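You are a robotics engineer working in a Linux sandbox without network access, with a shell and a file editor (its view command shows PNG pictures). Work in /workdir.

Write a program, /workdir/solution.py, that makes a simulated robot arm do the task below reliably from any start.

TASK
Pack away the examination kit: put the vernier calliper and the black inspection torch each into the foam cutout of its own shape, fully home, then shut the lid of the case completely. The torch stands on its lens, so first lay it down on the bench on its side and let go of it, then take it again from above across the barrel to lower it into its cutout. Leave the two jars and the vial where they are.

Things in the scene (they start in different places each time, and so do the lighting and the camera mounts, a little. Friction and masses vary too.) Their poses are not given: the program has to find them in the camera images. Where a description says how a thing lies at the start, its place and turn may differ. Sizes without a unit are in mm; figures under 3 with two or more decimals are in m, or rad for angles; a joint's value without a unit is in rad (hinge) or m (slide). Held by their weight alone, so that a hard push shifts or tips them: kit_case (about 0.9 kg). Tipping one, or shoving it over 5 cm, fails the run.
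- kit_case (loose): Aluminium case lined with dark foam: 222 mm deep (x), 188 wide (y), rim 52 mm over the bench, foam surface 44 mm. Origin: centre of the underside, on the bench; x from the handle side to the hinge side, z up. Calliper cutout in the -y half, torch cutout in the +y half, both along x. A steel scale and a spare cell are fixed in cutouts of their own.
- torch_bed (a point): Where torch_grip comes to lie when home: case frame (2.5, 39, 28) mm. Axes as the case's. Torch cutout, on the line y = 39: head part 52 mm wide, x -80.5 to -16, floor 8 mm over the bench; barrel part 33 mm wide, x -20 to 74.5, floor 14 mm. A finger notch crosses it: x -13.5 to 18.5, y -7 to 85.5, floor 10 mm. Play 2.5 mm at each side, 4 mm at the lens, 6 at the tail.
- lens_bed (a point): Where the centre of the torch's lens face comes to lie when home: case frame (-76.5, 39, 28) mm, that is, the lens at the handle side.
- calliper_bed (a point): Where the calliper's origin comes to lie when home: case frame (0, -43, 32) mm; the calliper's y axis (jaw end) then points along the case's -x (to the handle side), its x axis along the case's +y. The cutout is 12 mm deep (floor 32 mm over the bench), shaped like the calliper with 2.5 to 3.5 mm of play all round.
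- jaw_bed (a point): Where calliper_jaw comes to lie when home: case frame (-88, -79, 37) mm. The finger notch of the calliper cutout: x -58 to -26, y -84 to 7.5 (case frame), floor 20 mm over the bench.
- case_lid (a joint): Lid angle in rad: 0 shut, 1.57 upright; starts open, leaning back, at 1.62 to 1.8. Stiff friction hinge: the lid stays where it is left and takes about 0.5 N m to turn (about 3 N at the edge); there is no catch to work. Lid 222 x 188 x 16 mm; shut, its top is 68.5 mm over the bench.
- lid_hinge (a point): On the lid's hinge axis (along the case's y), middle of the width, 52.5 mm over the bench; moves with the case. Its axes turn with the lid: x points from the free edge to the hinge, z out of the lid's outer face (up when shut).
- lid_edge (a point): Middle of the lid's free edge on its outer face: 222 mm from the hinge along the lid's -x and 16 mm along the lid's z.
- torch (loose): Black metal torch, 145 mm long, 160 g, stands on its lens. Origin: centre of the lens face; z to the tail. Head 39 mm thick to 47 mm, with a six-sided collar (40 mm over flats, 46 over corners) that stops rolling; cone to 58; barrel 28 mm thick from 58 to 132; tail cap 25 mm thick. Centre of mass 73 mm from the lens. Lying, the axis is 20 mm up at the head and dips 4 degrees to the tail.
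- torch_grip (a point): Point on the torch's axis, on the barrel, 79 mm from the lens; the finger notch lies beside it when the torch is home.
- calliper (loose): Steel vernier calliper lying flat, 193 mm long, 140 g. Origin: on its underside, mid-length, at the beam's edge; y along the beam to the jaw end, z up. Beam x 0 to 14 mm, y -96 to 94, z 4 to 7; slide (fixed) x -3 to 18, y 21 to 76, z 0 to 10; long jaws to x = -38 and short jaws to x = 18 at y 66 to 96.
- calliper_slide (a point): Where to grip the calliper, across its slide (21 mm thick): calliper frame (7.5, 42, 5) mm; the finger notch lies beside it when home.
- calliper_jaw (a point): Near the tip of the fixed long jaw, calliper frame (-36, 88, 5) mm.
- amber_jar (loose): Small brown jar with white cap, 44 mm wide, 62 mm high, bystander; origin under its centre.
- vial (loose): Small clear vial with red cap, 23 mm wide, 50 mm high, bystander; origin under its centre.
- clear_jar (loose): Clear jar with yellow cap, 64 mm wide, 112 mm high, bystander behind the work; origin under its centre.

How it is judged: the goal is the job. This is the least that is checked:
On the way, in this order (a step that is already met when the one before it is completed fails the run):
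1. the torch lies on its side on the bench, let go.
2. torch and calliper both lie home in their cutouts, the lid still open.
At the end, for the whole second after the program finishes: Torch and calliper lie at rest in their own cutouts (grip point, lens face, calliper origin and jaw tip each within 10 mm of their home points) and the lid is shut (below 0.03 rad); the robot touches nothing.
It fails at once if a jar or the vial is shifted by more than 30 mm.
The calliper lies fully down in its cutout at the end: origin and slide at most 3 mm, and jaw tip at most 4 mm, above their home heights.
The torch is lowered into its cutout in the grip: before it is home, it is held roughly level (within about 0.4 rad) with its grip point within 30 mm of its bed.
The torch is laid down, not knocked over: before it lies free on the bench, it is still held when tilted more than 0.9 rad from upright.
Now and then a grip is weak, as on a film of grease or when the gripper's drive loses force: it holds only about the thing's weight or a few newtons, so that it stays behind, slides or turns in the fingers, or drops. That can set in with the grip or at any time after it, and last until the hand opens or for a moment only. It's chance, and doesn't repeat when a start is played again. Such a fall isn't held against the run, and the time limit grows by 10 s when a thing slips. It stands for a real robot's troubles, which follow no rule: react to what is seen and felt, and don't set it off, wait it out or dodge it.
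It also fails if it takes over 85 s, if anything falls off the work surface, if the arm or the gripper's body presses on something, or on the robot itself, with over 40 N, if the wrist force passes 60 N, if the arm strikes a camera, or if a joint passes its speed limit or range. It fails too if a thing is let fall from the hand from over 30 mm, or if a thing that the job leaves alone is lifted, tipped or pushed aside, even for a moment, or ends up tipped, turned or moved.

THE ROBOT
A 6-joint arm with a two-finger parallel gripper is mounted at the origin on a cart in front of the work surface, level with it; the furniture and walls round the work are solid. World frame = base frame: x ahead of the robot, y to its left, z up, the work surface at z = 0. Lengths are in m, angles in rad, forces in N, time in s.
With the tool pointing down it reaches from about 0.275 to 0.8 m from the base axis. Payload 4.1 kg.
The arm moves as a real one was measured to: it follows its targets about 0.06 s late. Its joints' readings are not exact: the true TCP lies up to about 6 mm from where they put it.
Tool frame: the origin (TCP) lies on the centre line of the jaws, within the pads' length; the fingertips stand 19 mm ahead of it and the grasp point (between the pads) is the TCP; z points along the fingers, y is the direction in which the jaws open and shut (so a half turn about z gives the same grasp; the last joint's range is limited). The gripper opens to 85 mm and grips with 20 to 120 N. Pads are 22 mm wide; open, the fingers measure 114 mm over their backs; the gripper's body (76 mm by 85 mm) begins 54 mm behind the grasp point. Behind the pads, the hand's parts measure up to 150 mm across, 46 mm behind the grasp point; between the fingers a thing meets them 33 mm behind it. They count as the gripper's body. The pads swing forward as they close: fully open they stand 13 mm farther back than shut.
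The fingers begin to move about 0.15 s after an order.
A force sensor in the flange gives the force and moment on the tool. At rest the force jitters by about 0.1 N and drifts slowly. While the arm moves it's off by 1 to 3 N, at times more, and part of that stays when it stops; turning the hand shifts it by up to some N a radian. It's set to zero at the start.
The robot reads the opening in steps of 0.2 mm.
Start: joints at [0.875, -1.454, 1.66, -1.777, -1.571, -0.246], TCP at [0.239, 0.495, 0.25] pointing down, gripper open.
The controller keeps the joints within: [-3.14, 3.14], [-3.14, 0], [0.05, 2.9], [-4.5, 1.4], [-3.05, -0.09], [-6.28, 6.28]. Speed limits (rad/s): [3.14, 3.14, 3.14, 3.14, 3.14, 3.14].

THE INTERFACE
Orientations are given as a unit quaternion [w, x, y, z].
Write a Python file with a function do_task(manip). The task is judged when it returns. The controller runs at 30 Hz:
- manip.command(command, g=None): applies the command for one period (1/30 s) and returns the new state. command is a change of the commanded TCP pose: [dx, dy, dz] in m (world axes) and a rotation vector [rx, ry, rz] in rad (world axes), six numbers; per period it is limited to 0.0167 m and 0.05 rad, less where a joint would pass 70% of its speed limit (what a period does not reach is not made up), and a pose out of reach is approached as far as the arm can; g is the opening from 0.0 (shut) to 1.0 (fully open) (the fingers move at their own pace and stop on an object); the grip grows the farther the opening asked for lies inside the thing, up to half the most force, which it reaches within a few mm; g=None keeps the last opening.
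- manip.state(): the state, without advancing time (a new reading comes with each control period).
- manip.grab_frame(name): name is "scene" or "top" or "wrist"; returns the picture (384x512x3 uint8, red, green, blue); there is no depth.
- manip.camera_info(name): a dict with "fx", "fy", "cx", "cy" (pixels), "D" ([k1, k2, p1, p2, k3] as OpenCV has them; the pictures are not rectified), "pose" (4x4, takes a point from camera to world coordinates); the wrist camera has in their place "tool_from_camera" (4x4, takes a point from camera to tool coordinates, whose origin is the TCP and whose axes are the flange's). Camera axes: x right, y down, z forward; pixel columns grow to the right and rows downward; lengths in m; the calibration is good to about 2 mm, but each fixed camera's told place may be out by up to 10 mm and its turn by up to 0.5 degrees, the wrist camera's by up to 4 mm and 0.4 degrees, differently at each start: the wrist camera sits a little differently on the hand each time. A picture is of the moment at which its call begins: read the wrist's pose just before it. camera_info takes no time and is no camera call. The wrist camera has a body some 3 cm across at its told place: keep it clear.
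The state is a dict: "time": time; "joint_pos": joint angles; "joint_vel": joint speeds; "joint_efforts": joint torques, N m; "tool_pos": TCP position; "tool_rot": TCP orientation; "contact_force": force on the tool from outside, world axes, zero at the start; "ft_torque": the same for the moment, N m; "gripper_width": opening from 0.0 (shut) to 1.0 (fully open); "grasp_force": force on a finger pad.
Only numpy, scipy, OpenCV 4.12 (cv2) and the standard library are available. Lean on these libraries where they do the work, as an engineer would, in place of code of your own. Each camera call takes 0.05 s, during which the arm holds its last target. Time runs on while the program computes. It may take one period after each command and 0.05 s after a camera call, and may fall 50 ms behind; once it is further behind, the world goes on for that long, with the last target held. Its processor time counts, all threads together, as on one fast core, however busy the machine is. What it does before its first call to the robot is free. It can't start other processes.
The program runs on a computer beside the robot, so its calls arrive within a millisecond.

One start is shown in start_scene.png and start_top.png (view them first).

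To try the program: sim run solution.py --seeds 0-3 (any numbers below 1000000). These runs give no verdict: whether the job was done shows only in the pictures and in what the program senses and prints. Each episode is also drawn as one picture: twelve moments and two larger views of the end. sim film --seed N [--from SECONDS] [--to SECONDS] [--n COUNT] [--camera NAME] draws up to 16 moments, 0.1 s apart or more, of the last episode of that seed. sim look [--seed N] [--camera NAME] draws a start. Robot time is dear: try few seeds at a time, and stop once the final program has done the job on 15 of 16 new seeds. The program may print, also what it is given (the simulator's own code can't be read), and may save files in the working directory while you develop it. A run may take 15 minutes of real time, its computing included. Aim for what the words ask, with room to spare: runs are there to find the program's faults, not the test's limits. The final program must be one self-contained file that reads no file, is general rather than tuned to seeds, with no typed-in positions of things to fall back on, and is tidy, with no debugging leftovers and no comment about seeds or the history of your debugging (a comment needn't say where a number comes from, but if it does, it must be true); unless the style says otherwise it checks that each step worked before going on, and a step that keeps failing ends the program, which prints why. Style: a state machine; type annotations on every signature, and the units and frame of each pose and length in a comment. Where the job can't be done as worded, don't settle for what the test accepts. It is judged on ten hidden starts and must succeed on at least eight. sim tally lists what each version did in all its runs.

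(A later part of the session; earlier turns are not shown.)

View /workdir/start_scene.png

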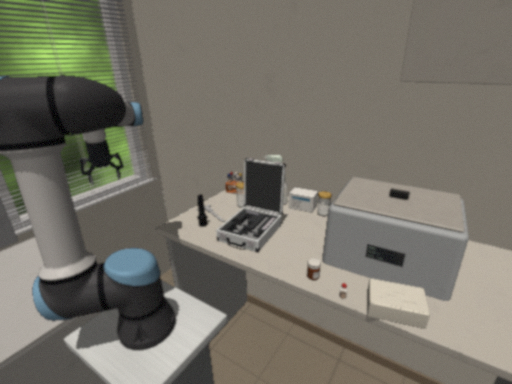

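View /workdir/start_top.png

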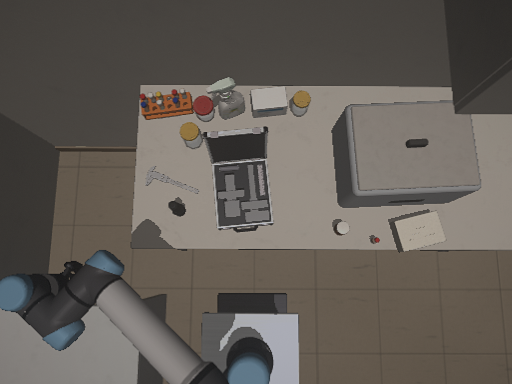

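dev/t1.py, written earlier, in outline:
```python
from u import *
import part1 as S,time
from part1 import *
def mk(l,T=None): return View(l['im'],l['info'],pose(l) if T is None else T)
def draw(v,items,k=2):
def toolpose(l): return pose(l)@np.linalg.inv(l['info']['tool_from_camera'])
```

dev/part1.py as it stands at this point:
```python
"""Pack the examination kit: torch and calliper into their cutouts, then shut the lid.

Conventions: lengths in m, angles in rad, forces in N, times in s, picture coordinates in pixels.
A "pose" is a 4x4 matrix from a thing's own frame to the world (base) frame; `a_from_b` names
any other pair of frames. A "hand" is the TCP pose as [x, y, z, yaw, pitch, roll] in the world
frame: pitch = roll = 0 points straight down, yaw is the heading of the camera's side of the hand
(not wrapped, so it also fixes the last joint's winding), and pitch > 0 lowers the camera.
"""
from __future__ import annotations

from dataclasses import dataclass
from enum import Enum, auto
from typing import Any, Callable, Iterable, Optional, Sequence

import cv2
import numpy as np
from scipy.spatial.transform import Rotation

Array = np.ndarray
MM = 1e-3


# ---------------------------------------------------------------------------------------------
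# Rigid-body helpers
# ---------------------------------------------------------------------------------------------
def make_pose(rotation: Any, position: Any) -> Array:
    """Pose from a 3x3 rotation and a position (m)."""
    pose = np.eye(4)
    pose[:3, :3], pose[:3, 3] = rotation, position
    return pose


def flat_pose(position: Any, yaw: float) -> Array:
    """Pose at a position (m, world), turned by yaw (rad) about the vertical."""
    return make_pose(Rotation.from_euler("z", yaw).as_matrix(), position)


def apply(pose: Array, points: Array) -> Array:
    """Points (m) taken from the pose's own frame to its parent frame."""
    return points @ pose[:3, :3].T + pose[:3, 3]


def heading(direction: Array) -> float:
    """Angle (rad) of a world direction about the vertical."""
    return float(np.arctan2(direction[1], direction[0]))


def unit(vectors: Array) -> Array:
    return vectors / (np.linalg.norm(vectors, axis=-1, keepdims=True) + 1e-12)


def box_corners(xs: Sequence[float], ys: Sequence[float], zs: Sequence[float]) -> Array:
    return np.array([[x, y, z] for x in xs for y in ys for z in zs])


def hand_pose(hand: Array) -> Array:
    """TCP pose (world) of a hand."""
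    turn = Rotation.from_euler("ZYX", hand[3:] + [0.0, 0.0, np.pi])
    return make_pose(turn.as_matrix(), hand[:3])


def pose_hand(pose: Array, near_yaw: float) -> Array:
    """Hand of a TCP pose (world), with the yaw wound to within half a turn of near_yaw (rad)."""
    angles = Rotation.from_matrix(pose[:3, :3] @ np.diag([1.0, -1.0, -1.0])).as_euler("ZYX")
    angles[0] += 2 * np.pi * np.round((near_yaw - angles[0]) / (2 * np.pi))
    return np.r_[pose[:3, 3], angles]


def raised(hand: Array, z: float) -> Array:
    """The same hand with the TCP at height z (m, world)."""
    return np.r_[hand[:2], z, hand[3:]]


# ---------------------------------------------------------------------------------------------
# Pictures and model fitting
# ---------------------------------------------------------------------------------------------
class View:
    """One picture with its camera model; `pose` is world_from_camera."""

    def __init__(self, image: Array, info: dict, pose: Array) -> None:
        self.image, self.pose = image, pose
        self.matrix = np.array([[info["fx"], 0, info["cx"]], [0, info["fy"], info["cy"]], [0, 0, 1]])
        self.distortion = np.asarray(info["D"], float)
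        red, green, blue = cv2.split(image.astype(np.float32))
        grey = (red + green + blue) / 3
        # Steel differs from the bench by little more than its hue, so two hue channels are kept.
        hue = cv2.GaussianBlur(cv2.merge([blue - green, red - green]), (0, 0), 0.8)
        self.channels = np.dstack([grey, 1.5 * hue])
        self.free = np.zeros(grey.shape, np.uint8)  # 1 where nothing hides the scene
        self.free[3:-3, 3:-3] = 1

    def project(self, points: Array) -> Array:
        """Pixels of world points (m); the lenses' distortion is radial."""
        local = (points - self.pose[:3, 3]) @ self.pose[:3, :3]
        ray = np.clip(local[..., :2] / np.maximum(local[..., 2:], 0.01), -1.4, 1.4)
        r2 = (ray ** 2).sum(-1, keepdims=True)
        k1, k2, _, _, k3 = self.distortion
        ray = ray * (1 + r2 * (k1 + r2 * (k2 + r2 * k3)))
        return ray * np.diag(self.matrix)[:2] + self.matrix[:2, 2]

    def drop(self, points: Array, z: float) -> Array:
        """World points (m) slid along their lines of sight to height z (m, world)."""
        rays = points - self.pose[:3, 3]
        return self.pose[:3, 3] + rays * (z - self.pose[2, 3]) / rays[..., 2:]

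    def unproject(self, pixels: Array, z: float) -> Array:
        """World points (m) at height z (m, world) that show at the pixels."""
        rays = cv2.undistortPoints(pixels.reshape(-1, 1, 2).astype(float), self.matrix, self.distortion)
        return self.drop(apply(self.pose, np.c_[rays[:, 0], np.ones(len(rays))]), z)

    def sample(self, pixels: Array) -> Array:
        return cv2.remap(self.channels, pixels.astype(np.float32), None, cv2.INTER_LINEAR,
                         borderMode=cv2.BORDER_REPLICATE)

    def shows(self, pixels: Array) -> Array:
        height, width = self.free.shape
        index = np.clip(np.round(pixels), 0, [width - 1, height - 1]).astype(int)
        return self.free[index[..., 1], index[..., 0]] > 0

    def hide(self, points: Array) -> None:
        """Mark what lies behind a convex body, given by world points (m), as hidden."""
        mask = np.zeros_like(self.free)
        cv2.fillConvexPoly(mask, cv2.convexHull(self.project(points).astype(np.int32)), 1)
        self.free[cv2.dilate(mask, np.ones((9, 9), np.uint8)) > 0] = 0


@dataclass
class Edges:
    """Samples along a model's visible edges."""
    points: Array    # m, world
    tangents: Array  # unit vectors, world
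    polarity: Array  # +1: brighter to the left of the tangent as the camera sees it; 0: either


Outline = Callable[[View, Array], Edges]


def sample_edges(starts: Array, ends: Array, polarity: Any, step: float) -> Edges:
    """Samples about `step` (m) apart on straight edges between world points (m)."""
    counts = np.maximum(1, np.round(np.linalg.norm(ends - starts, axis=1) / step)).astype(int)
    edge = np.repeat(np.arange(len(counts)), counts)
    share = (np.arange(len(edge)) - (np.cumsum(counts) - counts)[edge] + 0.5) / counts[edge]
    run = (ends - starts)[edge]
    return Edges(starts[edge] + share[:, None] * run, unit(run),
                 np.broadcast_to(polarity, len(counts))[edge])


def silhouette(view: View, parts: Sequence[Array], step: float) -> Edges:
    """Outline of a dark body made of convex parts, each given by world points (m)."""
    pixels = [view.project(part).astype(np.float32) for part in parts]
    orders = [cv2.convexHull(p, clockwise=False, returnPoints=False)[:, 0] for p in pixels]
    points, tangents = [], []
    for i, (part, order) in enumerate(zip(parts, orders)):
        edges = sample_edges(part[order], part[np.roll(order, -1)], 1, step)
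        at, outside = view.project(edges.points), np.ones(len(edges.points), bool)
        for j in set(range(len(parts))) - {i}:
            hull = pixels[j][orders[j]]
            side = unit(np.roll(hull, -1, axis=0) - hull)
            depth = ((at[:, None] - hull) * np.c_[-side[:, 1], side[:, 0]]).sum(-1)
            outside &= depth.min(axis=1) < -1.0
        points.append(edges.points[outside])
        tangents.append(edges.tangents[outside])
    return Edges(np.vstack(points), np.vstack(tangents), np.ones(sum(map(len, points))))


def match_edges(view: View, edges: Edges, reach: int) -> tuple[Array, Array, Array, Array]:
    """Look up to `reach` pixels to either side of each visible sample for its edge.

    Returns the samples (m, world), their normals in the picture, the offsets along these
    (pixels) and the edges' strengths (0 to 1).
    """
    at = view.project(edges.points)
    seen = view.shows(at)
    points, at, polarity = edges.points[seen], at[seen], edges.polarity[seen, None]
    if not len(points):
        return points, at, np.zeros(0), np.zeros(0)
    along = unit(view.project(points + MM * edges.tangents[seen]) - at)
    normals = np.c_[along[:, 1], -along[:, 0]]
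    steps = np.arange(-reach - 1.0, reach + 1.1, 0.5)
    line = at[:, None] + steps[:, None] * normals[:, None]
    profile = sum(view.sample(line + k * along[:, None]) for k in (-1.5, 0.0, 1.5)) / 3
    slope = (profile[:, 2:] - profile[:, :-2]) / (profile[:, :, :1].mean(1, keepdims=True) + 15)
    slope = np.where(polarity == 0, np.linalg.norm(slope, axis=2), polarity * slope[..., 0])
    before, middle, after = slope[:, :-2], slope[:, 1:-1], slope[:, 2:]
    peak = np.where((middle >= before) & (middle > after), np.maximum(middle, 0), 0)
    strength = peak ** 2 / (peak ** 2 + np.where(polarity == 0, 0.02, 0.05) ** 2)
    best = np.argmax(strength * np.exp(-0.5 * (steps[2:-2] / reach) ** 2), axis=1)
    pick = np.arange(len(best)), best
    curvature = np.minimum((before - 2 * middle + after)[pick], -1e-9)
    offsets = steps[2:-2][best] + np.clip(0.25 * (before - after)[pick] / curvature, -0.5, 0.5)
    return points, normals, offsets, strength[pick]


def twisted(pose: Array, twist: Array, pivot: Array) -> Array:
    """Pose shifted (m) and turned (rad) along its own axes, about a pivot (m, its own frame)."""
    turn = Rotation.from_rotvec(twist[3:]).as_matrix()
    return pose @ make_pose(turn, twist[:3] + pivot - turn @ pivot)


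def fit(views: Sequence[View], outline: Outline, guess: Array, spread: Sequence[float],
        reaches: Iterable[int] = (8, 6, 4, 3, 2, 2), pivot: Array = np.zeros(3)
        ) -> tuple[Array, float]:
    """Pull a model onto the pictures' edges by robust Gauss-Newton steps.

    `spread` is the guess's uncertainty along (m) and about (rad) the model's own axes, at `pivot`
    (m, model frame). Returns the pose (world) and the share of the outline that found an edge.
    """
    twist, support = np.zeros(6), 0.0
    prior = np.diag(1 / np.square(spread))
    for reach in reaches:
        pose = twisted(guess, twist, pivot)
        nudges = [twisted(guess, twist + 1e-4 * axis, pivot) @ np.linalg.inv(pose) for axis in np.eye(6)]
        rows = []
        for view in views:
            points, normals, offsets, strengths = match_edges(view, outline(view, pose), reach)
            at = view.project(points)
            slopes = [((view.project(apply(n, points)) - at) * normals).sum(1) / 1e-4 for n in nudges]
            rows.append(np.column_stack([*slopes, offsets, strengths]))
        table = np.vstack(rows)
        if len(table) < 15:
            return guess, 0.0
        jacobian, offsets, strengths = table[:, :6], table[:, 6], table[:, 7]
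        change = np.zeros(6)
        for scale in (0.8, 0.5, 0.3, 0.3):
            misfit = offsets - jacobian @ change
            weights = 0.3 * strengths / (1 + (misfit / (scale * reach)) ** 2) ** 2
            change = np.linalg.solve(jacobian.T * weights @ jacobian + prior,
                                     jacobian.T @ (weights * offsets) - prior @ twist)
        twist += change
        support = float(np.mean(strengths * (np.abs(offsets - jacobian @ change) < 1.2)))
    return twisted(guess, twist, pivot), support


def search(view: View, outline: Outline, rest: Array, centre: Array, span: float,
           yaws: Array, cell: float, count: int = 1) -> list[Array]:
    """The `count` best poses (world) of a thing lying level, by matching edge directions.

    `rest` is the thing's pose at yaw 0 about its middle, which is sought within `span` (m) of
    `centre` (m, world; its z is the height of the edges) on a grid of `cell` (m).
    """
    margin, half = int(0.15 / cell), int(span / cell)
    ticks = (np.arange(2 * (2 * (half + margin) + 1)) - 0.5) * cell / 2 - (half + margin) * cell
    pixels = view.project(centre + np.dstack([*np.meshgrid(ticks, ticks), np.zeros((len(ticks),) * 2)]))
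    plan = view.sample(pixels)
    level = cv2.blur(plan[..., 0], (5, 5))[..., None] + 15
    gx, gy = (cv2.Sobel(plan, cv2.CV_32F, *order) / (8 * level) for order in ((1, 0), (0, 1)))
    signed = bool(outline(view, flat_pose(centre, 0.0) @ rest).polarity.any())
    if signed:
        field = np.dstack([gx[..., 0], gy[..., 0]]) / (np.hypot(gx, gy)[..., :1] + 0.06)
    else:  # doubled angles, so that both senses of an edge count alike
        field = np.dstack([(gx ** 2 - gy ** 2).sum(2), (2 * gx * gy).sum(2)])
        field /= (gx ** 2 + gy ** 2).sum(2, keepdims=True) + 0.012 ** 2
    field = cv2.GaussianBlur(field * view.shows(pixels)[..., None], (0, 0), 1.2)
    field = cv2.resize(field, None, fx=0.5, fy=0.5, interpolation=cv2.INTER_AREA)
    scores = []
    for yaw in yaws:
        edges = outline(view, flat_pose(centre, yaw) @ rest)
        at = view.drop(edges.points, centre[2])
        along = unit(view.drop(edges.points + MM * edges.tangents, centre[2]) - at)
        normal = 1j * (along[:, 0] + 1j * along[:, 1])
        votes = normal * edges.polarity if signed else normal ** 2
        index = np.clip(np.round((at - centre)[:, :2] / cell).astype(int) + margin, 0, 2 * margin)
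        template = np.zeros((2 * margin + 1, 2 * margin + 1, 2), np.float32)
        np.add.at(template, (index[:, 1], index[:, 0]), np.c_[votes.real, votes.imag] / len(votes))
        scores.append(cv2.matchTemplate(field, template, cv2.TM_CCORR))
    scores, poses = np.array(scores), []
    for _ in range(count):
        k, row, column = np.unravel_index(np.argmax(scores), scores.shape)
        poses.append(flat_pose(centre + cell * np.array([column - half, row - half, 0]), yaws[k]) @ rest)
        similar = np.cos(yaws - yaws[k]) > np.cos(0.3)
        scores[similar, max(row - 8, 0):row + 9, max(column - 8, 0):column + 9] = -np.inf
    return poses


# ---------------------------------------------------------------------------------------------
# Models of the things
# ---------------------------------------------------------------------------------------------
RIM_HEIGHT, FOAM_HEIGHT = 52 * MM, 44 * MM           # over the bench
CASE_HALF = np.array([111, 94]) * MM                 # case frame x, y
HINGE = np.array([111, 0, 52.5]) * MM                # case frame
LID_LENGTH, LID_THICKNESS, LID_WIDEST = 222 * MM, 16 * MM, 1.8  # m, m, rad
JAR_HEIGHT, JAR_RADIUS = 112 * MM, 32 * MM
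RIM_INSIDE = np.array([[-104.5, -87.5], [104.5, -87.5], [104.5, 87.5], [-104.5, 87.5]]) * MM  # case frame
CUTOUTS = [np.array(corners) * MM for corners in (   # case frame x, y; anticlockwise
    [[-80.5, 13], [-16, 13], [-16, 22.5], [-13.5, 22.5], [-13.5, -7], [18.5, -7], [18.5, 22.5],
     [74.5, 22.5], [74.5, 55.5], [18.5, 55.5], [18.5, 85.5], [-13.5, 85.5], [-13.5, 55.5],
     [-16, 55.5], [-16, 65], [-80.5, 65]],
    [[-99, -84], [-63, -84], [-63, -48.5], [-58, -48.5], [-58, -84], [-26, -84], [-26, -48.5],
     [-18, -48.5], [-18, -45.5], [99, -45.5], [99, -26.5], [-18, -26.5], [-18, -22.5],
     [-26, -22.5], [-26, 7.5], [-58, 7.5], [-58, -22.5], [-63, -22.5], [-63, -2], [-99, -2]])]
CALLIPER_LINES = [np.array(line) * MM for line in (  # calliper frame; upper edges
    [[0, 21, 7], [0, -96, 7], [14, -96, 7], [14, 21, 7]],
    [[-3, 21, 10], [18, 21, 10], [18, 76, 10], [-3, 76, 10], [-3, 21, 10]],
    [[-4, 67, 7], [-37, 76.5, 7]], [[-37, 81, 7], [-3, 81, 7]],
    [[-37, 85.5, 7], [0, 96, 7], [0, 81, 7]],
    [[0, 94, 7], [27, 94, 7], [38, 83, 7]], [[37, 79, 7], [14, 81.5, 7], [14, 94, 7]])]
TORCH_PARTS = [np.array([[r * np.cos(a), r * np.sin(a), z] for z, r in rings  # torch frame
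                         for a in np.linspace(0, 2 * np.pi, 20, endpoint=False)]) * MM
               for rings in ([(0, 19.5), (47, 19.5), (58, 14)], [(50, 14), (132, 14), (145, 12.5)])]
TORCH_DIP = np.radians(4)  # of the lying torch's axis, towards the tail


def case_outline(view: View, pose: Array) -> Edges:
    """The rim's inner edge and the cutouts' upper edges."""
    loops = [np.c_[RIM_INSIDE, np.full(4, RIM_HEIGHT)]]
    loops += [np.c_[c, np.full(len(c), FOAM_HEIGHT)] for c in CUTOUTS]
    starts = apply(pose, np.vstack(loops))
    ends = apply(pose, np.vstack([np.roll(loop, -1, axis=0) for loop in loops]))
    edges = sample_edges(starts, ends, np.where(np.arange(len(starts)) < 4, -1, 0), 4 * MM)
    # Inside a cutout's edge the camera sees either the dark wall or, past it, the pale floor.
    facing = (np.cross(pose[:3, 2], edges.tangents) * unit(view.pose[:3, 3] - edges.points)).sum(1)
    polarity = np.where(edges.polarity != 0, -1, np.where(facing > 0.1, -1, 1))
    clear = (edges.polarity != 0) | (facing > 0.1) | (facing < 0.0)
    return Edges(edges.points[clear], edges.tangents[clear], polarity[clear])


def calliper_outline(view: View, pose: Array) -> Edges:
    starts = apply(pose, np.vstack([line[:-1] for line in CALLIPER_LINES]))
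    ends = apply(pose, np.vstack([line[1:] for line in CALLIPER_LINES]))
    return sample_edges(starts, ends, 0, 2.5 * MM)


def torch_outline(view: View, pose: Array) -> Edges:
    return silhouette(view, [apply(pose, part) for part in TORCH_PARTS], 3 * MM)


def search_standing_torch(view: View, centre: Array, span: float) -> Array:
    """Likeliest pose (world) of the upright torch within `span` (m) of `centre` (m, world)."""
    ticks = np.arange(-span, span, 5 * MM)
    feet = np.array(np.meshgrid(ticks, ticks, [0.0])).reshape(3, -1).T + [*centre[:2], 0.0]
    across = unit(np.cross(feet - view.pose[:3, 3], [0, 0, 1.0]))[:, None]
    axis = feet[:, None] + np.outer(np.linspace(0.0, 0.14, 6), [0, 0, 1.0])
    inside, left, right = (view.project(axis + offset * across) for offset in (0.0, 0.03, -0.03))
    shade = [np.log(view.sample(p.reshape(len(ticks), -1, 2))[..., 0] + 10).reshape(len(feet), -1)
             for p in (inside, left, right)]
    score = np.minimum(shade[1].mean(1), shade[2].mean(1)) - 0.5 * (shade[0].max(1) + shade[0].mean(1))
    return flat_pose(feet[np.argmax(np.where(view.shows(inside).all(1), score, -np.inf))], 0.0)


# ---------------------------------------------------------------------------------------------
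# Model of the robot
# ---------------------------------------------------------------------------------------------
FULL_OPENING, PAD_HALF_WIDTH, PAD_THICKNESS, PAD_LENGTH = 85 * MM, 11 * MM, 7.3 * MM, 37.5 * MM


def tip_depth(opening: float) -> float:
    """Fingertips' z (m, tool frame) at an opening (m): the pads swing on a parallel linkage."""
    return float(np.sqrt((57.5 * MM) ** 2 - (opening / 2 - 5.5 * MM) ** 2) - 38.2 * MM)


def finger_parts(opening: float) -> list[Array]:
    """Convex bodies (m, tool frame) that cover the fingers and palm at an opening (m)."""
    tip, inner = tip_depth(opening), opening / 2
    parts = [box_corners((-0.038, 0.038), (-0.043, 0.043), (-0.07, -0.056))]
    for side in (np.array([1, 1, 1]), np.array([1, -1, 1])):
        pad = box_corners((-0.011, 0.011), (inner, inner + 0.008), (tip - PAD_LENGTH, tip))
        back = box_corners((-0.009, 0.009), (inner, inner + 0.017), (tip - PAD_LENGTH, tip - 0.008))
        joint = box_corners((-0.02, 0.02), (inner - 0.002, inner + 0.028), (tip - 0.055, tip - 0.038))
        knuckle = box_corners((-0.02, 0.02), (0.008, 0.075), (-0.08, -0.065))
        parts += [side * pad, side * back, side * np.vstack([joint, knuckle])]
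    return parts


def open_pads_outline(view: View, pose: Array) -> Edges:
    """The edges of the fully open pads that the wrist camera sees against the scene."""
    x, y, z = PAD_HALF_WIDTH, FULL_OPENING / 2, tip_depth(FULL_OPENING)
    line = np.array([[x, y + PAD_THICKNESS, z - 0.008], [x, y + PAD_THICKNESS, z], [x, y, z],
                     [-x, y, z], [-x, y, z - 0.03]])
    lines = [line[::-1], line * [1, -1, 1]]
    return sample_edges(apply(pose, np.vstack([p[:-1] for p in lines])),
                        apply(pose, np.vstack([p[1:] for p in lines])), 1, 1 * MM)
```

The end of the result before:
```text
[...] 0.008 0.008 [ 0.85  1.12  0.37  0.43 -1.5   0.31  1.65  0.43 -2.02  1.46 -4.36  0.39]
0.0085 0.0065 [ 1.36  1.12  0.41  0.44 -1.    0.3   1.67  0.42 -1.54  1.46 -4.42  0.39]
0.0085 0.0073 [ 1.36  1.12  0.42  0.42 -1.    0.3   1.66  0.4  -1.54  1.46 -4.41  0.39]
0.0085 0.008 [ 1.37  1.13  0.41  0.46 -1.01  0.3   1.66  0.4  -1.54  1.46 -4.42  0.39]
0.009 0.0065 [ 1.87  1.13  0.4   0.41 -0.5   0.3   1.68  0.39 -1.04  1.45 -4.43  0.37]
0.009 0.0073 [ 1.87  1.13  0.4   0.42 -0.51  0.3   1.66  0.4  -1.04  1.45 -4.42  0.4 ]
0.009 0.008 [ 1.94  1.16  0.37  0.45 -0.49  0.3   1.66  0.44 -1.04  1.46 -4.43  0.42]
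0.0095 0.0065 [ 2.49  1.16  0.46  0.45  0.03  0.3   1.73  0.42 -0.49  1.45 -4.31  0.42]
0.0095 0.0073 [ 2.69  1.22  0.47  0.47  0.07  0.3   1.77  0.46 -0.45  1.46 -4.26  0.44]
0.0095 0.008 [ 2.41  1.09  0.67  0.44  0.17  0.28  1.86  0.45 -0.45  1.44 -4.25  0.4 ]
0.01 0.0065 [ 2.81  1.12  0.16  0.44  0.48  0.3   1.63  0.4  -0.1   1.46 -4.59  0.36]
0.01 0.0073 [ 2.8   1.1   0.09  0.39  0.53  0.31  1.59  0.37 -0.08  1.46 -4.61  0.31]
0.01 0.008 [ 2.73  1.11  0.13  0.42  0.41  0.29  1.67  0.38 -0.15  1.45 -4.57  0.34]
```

```bash
cd /workdir; python3 - <<'E'
s=open('dev/part1.py').read()
s=s.replace("parts = [box_corners((-0.038, 0.038), (-0.043, 0.043), (-0.07, -0.056))]","parts = [box_corners((-0.02, 0.02), (-0.04, 0.04), (-0.07, -0.056))]")
s+='''

def case_parts(case: Array) -> list[Array]:
    """Convex bodies (m, world) that cover the case with its handle, and the open lid."""
    body = box_corners((-CASE_HALF[0] - 0.025, CASE_HALF[0]), (-CASE_HALF[1], CASE_HALF[1]), (0, RIM_HEIGHT))
    lid = np.vstack([HINGE + box_corners((0, LID_THICKNESS), (-CASE_HALF[1], CASE_HALF[1]), (0,))
                     + [lean * LID_LENGTH, 0, rise * LID_LENGTH]
                     for lean, rise in ((0, 0), (0, 1), (-np.cos(LID_WIDEST), 1))])
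    return [apply(case, body), apply(case, lid)]


def find_bench(top: View, case: Array) -> tuple[Array, Array]:
    """The bench's outline (m, world x and y) and a mask of where `top` shows it uncluttered."""
    smooth = cv2.medianBlur(top.image, 5).astype(np.float32)
    angles = np.linspace(0, 2 * np.pi, 60)
    ring = top.project(apply(case, 0.19 * np.c_[np.cos(angles), np.sin(angles), 0 * angles]))
    around = cv2.remap(smooth, ring[None].astype(np.float32), None, cv2.INTER_NEAREST)[0]
    around = around[np.argsort(around.sum(1))]
    ratio = np.log((smooth + 1) / (around[int(0.7 * len(around))] + 1))
    shade, tint = ratio.mean(2), np.ptp(ratio, axis=2)
    alike = cv2.erode(((np.abs(shade) < 0.13) & (tint < 0.06)).astype(np.uint8), np.ones((3, 3), np.uint8))
    labels = cv2.connectedComponents(alike)[1]
    votes = cv2.remap(labels.astype(np.float32), ring[None].astype(np.float32), None, cv2.INTER_NEAREST)[0]
    label = np.bincount(votes[votes > 0].astype(int), minlength=2).argmax()
    hull = cv2.convexHull(cv2.findNonZero((labels == label).astype(np.uint8)))
    inside = cv2.fillConvexPoly(np.zeros_like(alike), hull, 1)
    clutter = cv2.dilate(((shade < -0.9) | (tint > 0.35)).astype(np.uint8), np.ones((7, 7), np.uint8))
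    return top.unproject(hull, 0.0)[:, :2], inside & (1 - clutter)
'''
open('dev/part1.py','w').write(s)
E
cat > dev/t3.py <<'E'
from t1 import *
from multiprocessing import Pool
L=pickle.load(open(sorted(glob.glob('data/s1_*'))[0],'rb'))[0]
info=dict(L[0]['info']);T=make_pose(Ro.from_matrix([[0,-.982,.187],[-1,0,0],[0,-.187,-.982]]).as_matrix(),[.31,-.025,1.47])
def one(i):
    cv2.setNumThreads(1)
    im=cv2.imread(f'data/look/{i}.png')[...,::-1]
    im=np.clip(cv2.GaussianBlur(im.astype('f4'),(0,0),.6)+np.random.randn(384,512,3)*1.5,0,255).astype('u1')
    top=View(im,info,T)
    case=search(top,case_outline,flat_pose([0,0,-.046],0),np.array([.55,0,.046]),.27,np.arange(-.9,.9,.04),.004)[0]
    case,s=fit([top],case_outline,case,[.01,.01,1e-5,1e-5,1e-5,.05],(3,2,2))
    for p in case_parts(case): top.hide(p)
    tor=search_standing_torch(top,np.array([.57,.15,0]),.3)
    tor,s2=fit([top],torch_outline,tor,[.01,.01,1e-5,1e-5,1e-5,1e-5],(3,2,2))
    poly,mask=find_bench(top,case);top.free&=mask
    cals=search(top,calliper_outline,flat_pose([0,0,-.007],0),np.array([.57,.15,.007]),.28,np.arange(0,6.28,.06),.004,3)
    sc=[fit([top],calliper_outline,c,[.005,.005,1e-5,1e-5,1e-5,.05],(2,2))[1] for c in cals]
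    cal=cals[0];sl=apply(cal,np.array([.0075,.042,0]));slc=apply(np.linalg.inv(case),sl)
    print(i,'case',case[:2,3].round(2),round(heading(case[:3,0]),2),round(s,2),'torch',tor[:2,3].round(2),round(s2,2),'slide',sl[:2].round(2),slc[:2].round(2),np.round(sc,2),'d',np.linalg.norm(sl-tor[:3,3]).round(2))
    d=draw(top,[(calliper_outline,cal),(torch_outline,tor)],2)[140:530,220:660]
    return cv2.putText(d.copy(),str(i),(5,20),0,.7,(0,255,0),2)
with Pool(4) as p: o=p.map(one,range(60))
for k in range(2): cv2.imwrite(['m.png','m2.png'][k],cv2.resize(np.vstack([np.hstack(o[k*30+j*6:k*30+j*6+6]) for j in range(5)]),None,fx=.75,fy=.75,interpolation=cv2.INTER_AREA))
E
python3 dev/t3.py | sort -n
```

View /workdir/m.png

View /workdir/m2.png

```text
0 case [ 0.5  -0.05] 0.25 0.84 torch [0.58 0.33] 0.89 slide [ 0.83 -0.11] [ 0.31 -0.13] [0.75 0.58 0.42] d 0.5
1 case [ 0.57 -0.03] 0.33 0.85 torch [0.46 0.35] 0.98 slide [0.66 0.26] [0.17 0.25] [0.82 0.58 0.63] d 0.22
2 case [0.54 0.  ] -0.09 0.87 torch [0.49 0.31] 0.91 slide [0.64 0.31] [0.07 0.31] [0.81 0.59 0.69] d 0.15
3 case [ 0.57 -0.01] -0.07 0.89 torch [0.51 0.35] 0.86 slide [0.41 0.25] [-0.18  0.25] [0.85 0.54 0.5 ] d 0.14
4 case [0.51 0.01] -0.08 0.93 torch [0.59 0.29] 0.99 slide [0.39 0.29] [-0.15  0.27] [0.8  0.48 0.68] d 0.2
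5 case [ 0.52 -0.09] -0.07 0.9 torch [0.48 0.32] 0.96 slide [0.47 0.15] [-0.07  0.23] [0.79 0.7  0.72] d 0.17
6 case [0.55 0.03] 0.2 0.88 torch [0.43 0.23] 0.98 slide [ 0.83 -0.14] [ 0.24 -0.23] [0.57 0.71 0.72] d 0.54
7 case [ 0.53 -0.05] -0.29 0.9 torch [0.49 0.18] 0.83 slide [0.65 0.26] [0.03 0.33] [0.81 0.56 0.34] d 0.18
8 case [ 0.5  -0.09] -0.14 0.93 torch [0.51 0.24] 0.99 slide [0.39 0.25] [-0.16  0.31] [0.83 0.58 0.44] d 0.12
9 case [ 0.49 -0.14] 0.03 0.84 torch [0.47 0.21] 0.99 slide [0.62 0.36] [0.14 0.5 ] [0.8  0.62 0.53] d 0.21
10 case [ 0.53 -0.13] -0.01 0.86 torch [0.53 0.26] 0.85 slide [ 0.84 -0.  ] [0.31 0.13] [0.66 0.44 0.51] d 0.41
11 case [ 0.51 -0.09] -0.43 0.91 torch [0.56 0.21] 0.99 slide [0.4  0.26] [-0.24  0.27] [0.84 0.68 0.55] d 0.17
12 case [ 0.55 -0.1 ] -0.02 0.89 torch [0.52 0.15] 0.98 slide [0.65 0.19] [0.09 0.29] [0.83 0.56 0.47] d 0.13
13 case [ 0.55 -0.12] -0.16 0.89 torch [0.66 0.22] 0.98 slide [0.47 0.21] [-0.13  0.31] [0.75 0.35 0.48] d 0.18
14 case [ 0.57 -0.02] 0.62 0.72 torch [0.54 0.3 ] 0.99 slide [0.46 0.27] [0.08 0.29] [0.7  0.62 0.98] d 0.09
15 case [0.51 0.08] 0.26 0.83 torch [0.53 0.29] 0.98 slide [ 0.85 -0.04] [ 0.3 -0.2] [0.6  0.65 0.67] d 0.45
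16 case [ 0.57 -0.01] -0.38 0.89 torch [0.52 0.25] 0.99 slide [0.58 0.36] [-0.12  0.35] [0.8  0.55 0.52] d 0.13
17 case [ 0.59 -0.03] 0.05 0.89 torch [0.55 0.24] 0.97 slide [0.5  0.31] [-0.07  0.34] [0.75 0.53 0.54] d 0.09
18 case [ 0.54 -0.06] -0.03 0.87 torch [0.52 0.18] 0.99 slide [0.57 0.24] [0.03 0.3 ] [0.75 0.72 0.56] d 0.08
19 case [0.54 0.07] -0.24 0.86 torch [0.45 0.29] 0.98 slide [ 0.83 -0.02] [ 0.31 -0.02] [0.53 0.81 0.77] d 0.49
20 case [0.56 0.02] 0.34 0.76 torch [0.41 0.19] 0.88 slide [0.57 0.25] [0.08 0.22] [0.77 0.52 0.47] d 0.17
21 case [ 0.53 -0.04] -0.47 0.82 torch [0.55 0.38] 0.89 slide [0.41 0.26] [-0.25  0.21] [0.72 0.53 0.47] d 0.19
22 case [ 0.5  -0.13] 0.08 0.84 torch [0.48 0.21] 0.99 slide [0.56 0.37] [0.1  0.49] [0.73 0.49 0.58] d 0.18
23 case [ 0.56 -0.01] 0.08 0.85 torch [0.56 0.28] 0.88 slide [0.64 0.33] [0.11 0.33] [0.88 0.61 0.62] d 0.1
24 case [ 0.56 -0.1 ] -0.23 0.89 torch [0.65 0.28] 0.99 slide [0.43 0.25] [-0.21  0.31] [0.62 0.53 0.39] d 0.22
25 case [ 0.54 -0.09] 0.18 0.72 torch [0.62 0.25] 0.97 slide [ 0.81 -0.11] [ 0.26 -0.07] [0.61 0.71 0.84] d 0.41
26 case [0.53 0.04] 0.35 0.88 torch [0.46 0.32] 0.99 slide [0.59 0.27] [0.14 0.2 ] [0.79 0.73 0.59] d 0.14
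27 case [0.53 0.05] 0.32 0.86 torch [0.44 0.34] 0.86 slide [0.6  0.29] [0.13 0.21] [0.85 0.76 0.58] d 0.16
28 case [ 0.55 -0.02] 0.06 0.86 torch [0.49 0.32] 0.76 slide [0.41 0.27] [-0.12  0.3 ] [0.76 0.54 0.43] d 0.09
29 case [0.5  0.07] -0.1 0.9 torch [0.59 0.37] 0.99 slide [ 0.82 -0.03] [ 0.33 -0.06] [0.51 0.81 0.67] d 0.46
30 case [ 0.51 -0.14] -0.04 0.85 torch [0.61 0.3 ] 0.86 slide [0.43 0.24] [-0.09  0.38] [0.74 0.52 0.48] d 0.19
31 case [ 0.53 -0.04] 0.34 0.91 torch [0.49 0.28] 0.76 slide [0.6  0.28] [0.18 0.28] [0.8  0.45 0.43] d 0.11
32 case [ 0.54 -0.02] 0.35 0.91 torch [0.65 0.24] 0.99 slide [0.83 0.06] [ 0.3  -0.02] [0.62 0.73 0.5 ] d 0.26
33 case [ 0.5  -0.02] 0.11 0.92 torch [0.52 0.27] 0.99 slide [0.43 0.21] [-0.05  0.24] [0.78 0.74 0.67] d 0.11
34 case [ 0.56 -0.06] 0.06 0.89 torch [0.49 0.24] 0.97 slide [0.6  0.34] [0.06 0.4 ] [0.74 0.72 0.62] d 0.15
35 case [ 0.52 -0.13] 0.27 0.75 torch [0.45 0.16] 0.91 slide [0.55 0.31] [0.15 0.41] [0.68 0.53 0.55] d 0.19
36 case [ 0.49 -0.1 ] 0.15 0.84 torch [0.48 0.16] 0.38 slide [0.55 0.26] [0.11 0.36] [0.77 0.68 0.67] d 0.13
37 case [ 0.53 -0.15] 0.14 0.85 torch [0.57 0.22] 0.84 slide [0.4  0.28] [-0.07  0.45] [0.77 0.76 0.6 ] d 0.18
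38 case [0.5  0.05] 0.18 0.91 torch [0.47 0.31] 0.7 slide [0.57 0.32] [0.12 0.25] [0.73 0.67 0.53] d 0.1
39 case [ 0.58 -0.03] -0.36 0.85 torch [0.47 0.34] 0.99 slide [0.56 0.24] [-0.11  0.25] [0.78 0.69 0.61] d 0.13
40 case [ 0.55 -0.04] -0.57 0.87 torch [0.47 0.16] 0.71 slide [0.64 0.29] [-0.11  0.33] [0.82 0.51 0.55] d 0.22
41 case [0.5  0.05] 0.46 0.92 torch [0.49 0.36] 0.99 slide [0.48 0.25] [0.07 0.18] [0.78 0.83 0.6 ] d 0.11
42 case [ 0.51 -0.02] 0.25 0.91 torch [0.55 0.19] 0.98 slide [0.5  0.25] [0.06 0.27] [0.79 0.89 0.59] d 0.07
43 case [ 0.54 -0.12] 0.01 0.86 torch [0.46 0.14] 0.99 slide [0.55 0.26] [0.01 0.38] [0.78 0.51 0.56] d 0.16
44 case [ 0.52 -0.02] 0.13 0.86 torch [0.63 0.21] 0.97 slide [0.85 0.01] [ 0.33 -0.02] [0.84 0.64 0.61] d 0.3
45 case [ 0.52 -0.12] -0.1 0.87 torch [0.49 0.33] 0.77 slide [0.4  0.27] [-0.16  0.37] [0.84 0.59 0.28] d 0.1
46 case [ 0.55 -0.1 ] 0.03 0.86 torch [0.6  0.37] 0.99 slide [0.43 0.26] [-0.11  0.36] [0.83 0.62 0.62] d 0.2
47 case [ 0.53 -0.15] 0.03 0.81 torch [0.41 0.32] 0.93 slide [0.64 0.25] [0.12 0.39] [0.78 0.6  0.64] d 0.24
48 case [ 0.49 -0.13] -0.0 0.8 torch [0.5  0.31] 0.99 slide [0.39 0.24] [-0.1   0.38] [0.81 0.51 0.55] d 0.13
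49 case [ 0.52 -0.02] 0.02 0.83 torch [0.61 0.21] 0.97 slide [ 0.81 -0.11] [ 0.29 -0.1 ] [0.57 0.45 0.53] d 0.38
50 case [ 0.55 -0.08] 0.05 0.82 torch [0.47 0.13] 0.48 slide [0.58 0.25] [0.04 0.33] [0.82 0.48 0.54] d 0.16
51 case [0.56 0.01] 0.36 0.87 torch [0.58 0.37] 0.93 slide [ 0.84 -0.07] [ 0.23 -0.17] [0.64 0.5  0.56] d 0.51
52 case [ 0.53 -0.03] -0.35 0.79 torch [0.58 0.32] 0.92 slide [0.54 0.27] [-0.1   0.28] [0.76 0.6  0.62] d 0.07
53 case [ 0.53 -0.04] 0.14 0.91 torch [0.68 0.2 ] 0.97 slide [ 0.85 -0.05] [ 0.31 -0.05] [0.74 0.59 0.57] d 0.3
54 case [0.57 0.03] -0.11 0.86 torch [0.64 0.25] 0.97 slide [0.51 0.26] [-0.08  0.23] [0.81 0.62 0.54] d 0.13
55 case [0.52 0.1 ] 0.51 0.91 torch [0.59 0.29] 0.69 slide [0.41 0.3 ] [0.01 0.23] [0.79 0.61 0.44] d 0.18
56 case [ 0.54 -0.09] -0.17 0.88 torch [0.4  0.23] 0.98 slide [0.51 0.34] [-0.11  0.41] [0.73 0.5  0.71] d 0.16
57 case [ 0.54 -0.04] 0.12 0.91 torch [0.51 0.32] 0.99 slide [0.52 0.21] [0.01 0.25] [0.8  0.66 0.64] d 0.11
58 case [ 0.52 -0.07] 0.0 0.87 torch [0.52 0.29] 0.94 slide [ 0.85 -0.01] [0.34 0.06] [0.57 0.68 0.6 ] d 0.45
59 case [ 0.54 -0.03] 0.15 0.9 torch [0.47 0.22] 0.91 slide [0.61 0.31] [0.12 0.32] [0.77 0.53 0.62] d 0.17
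```

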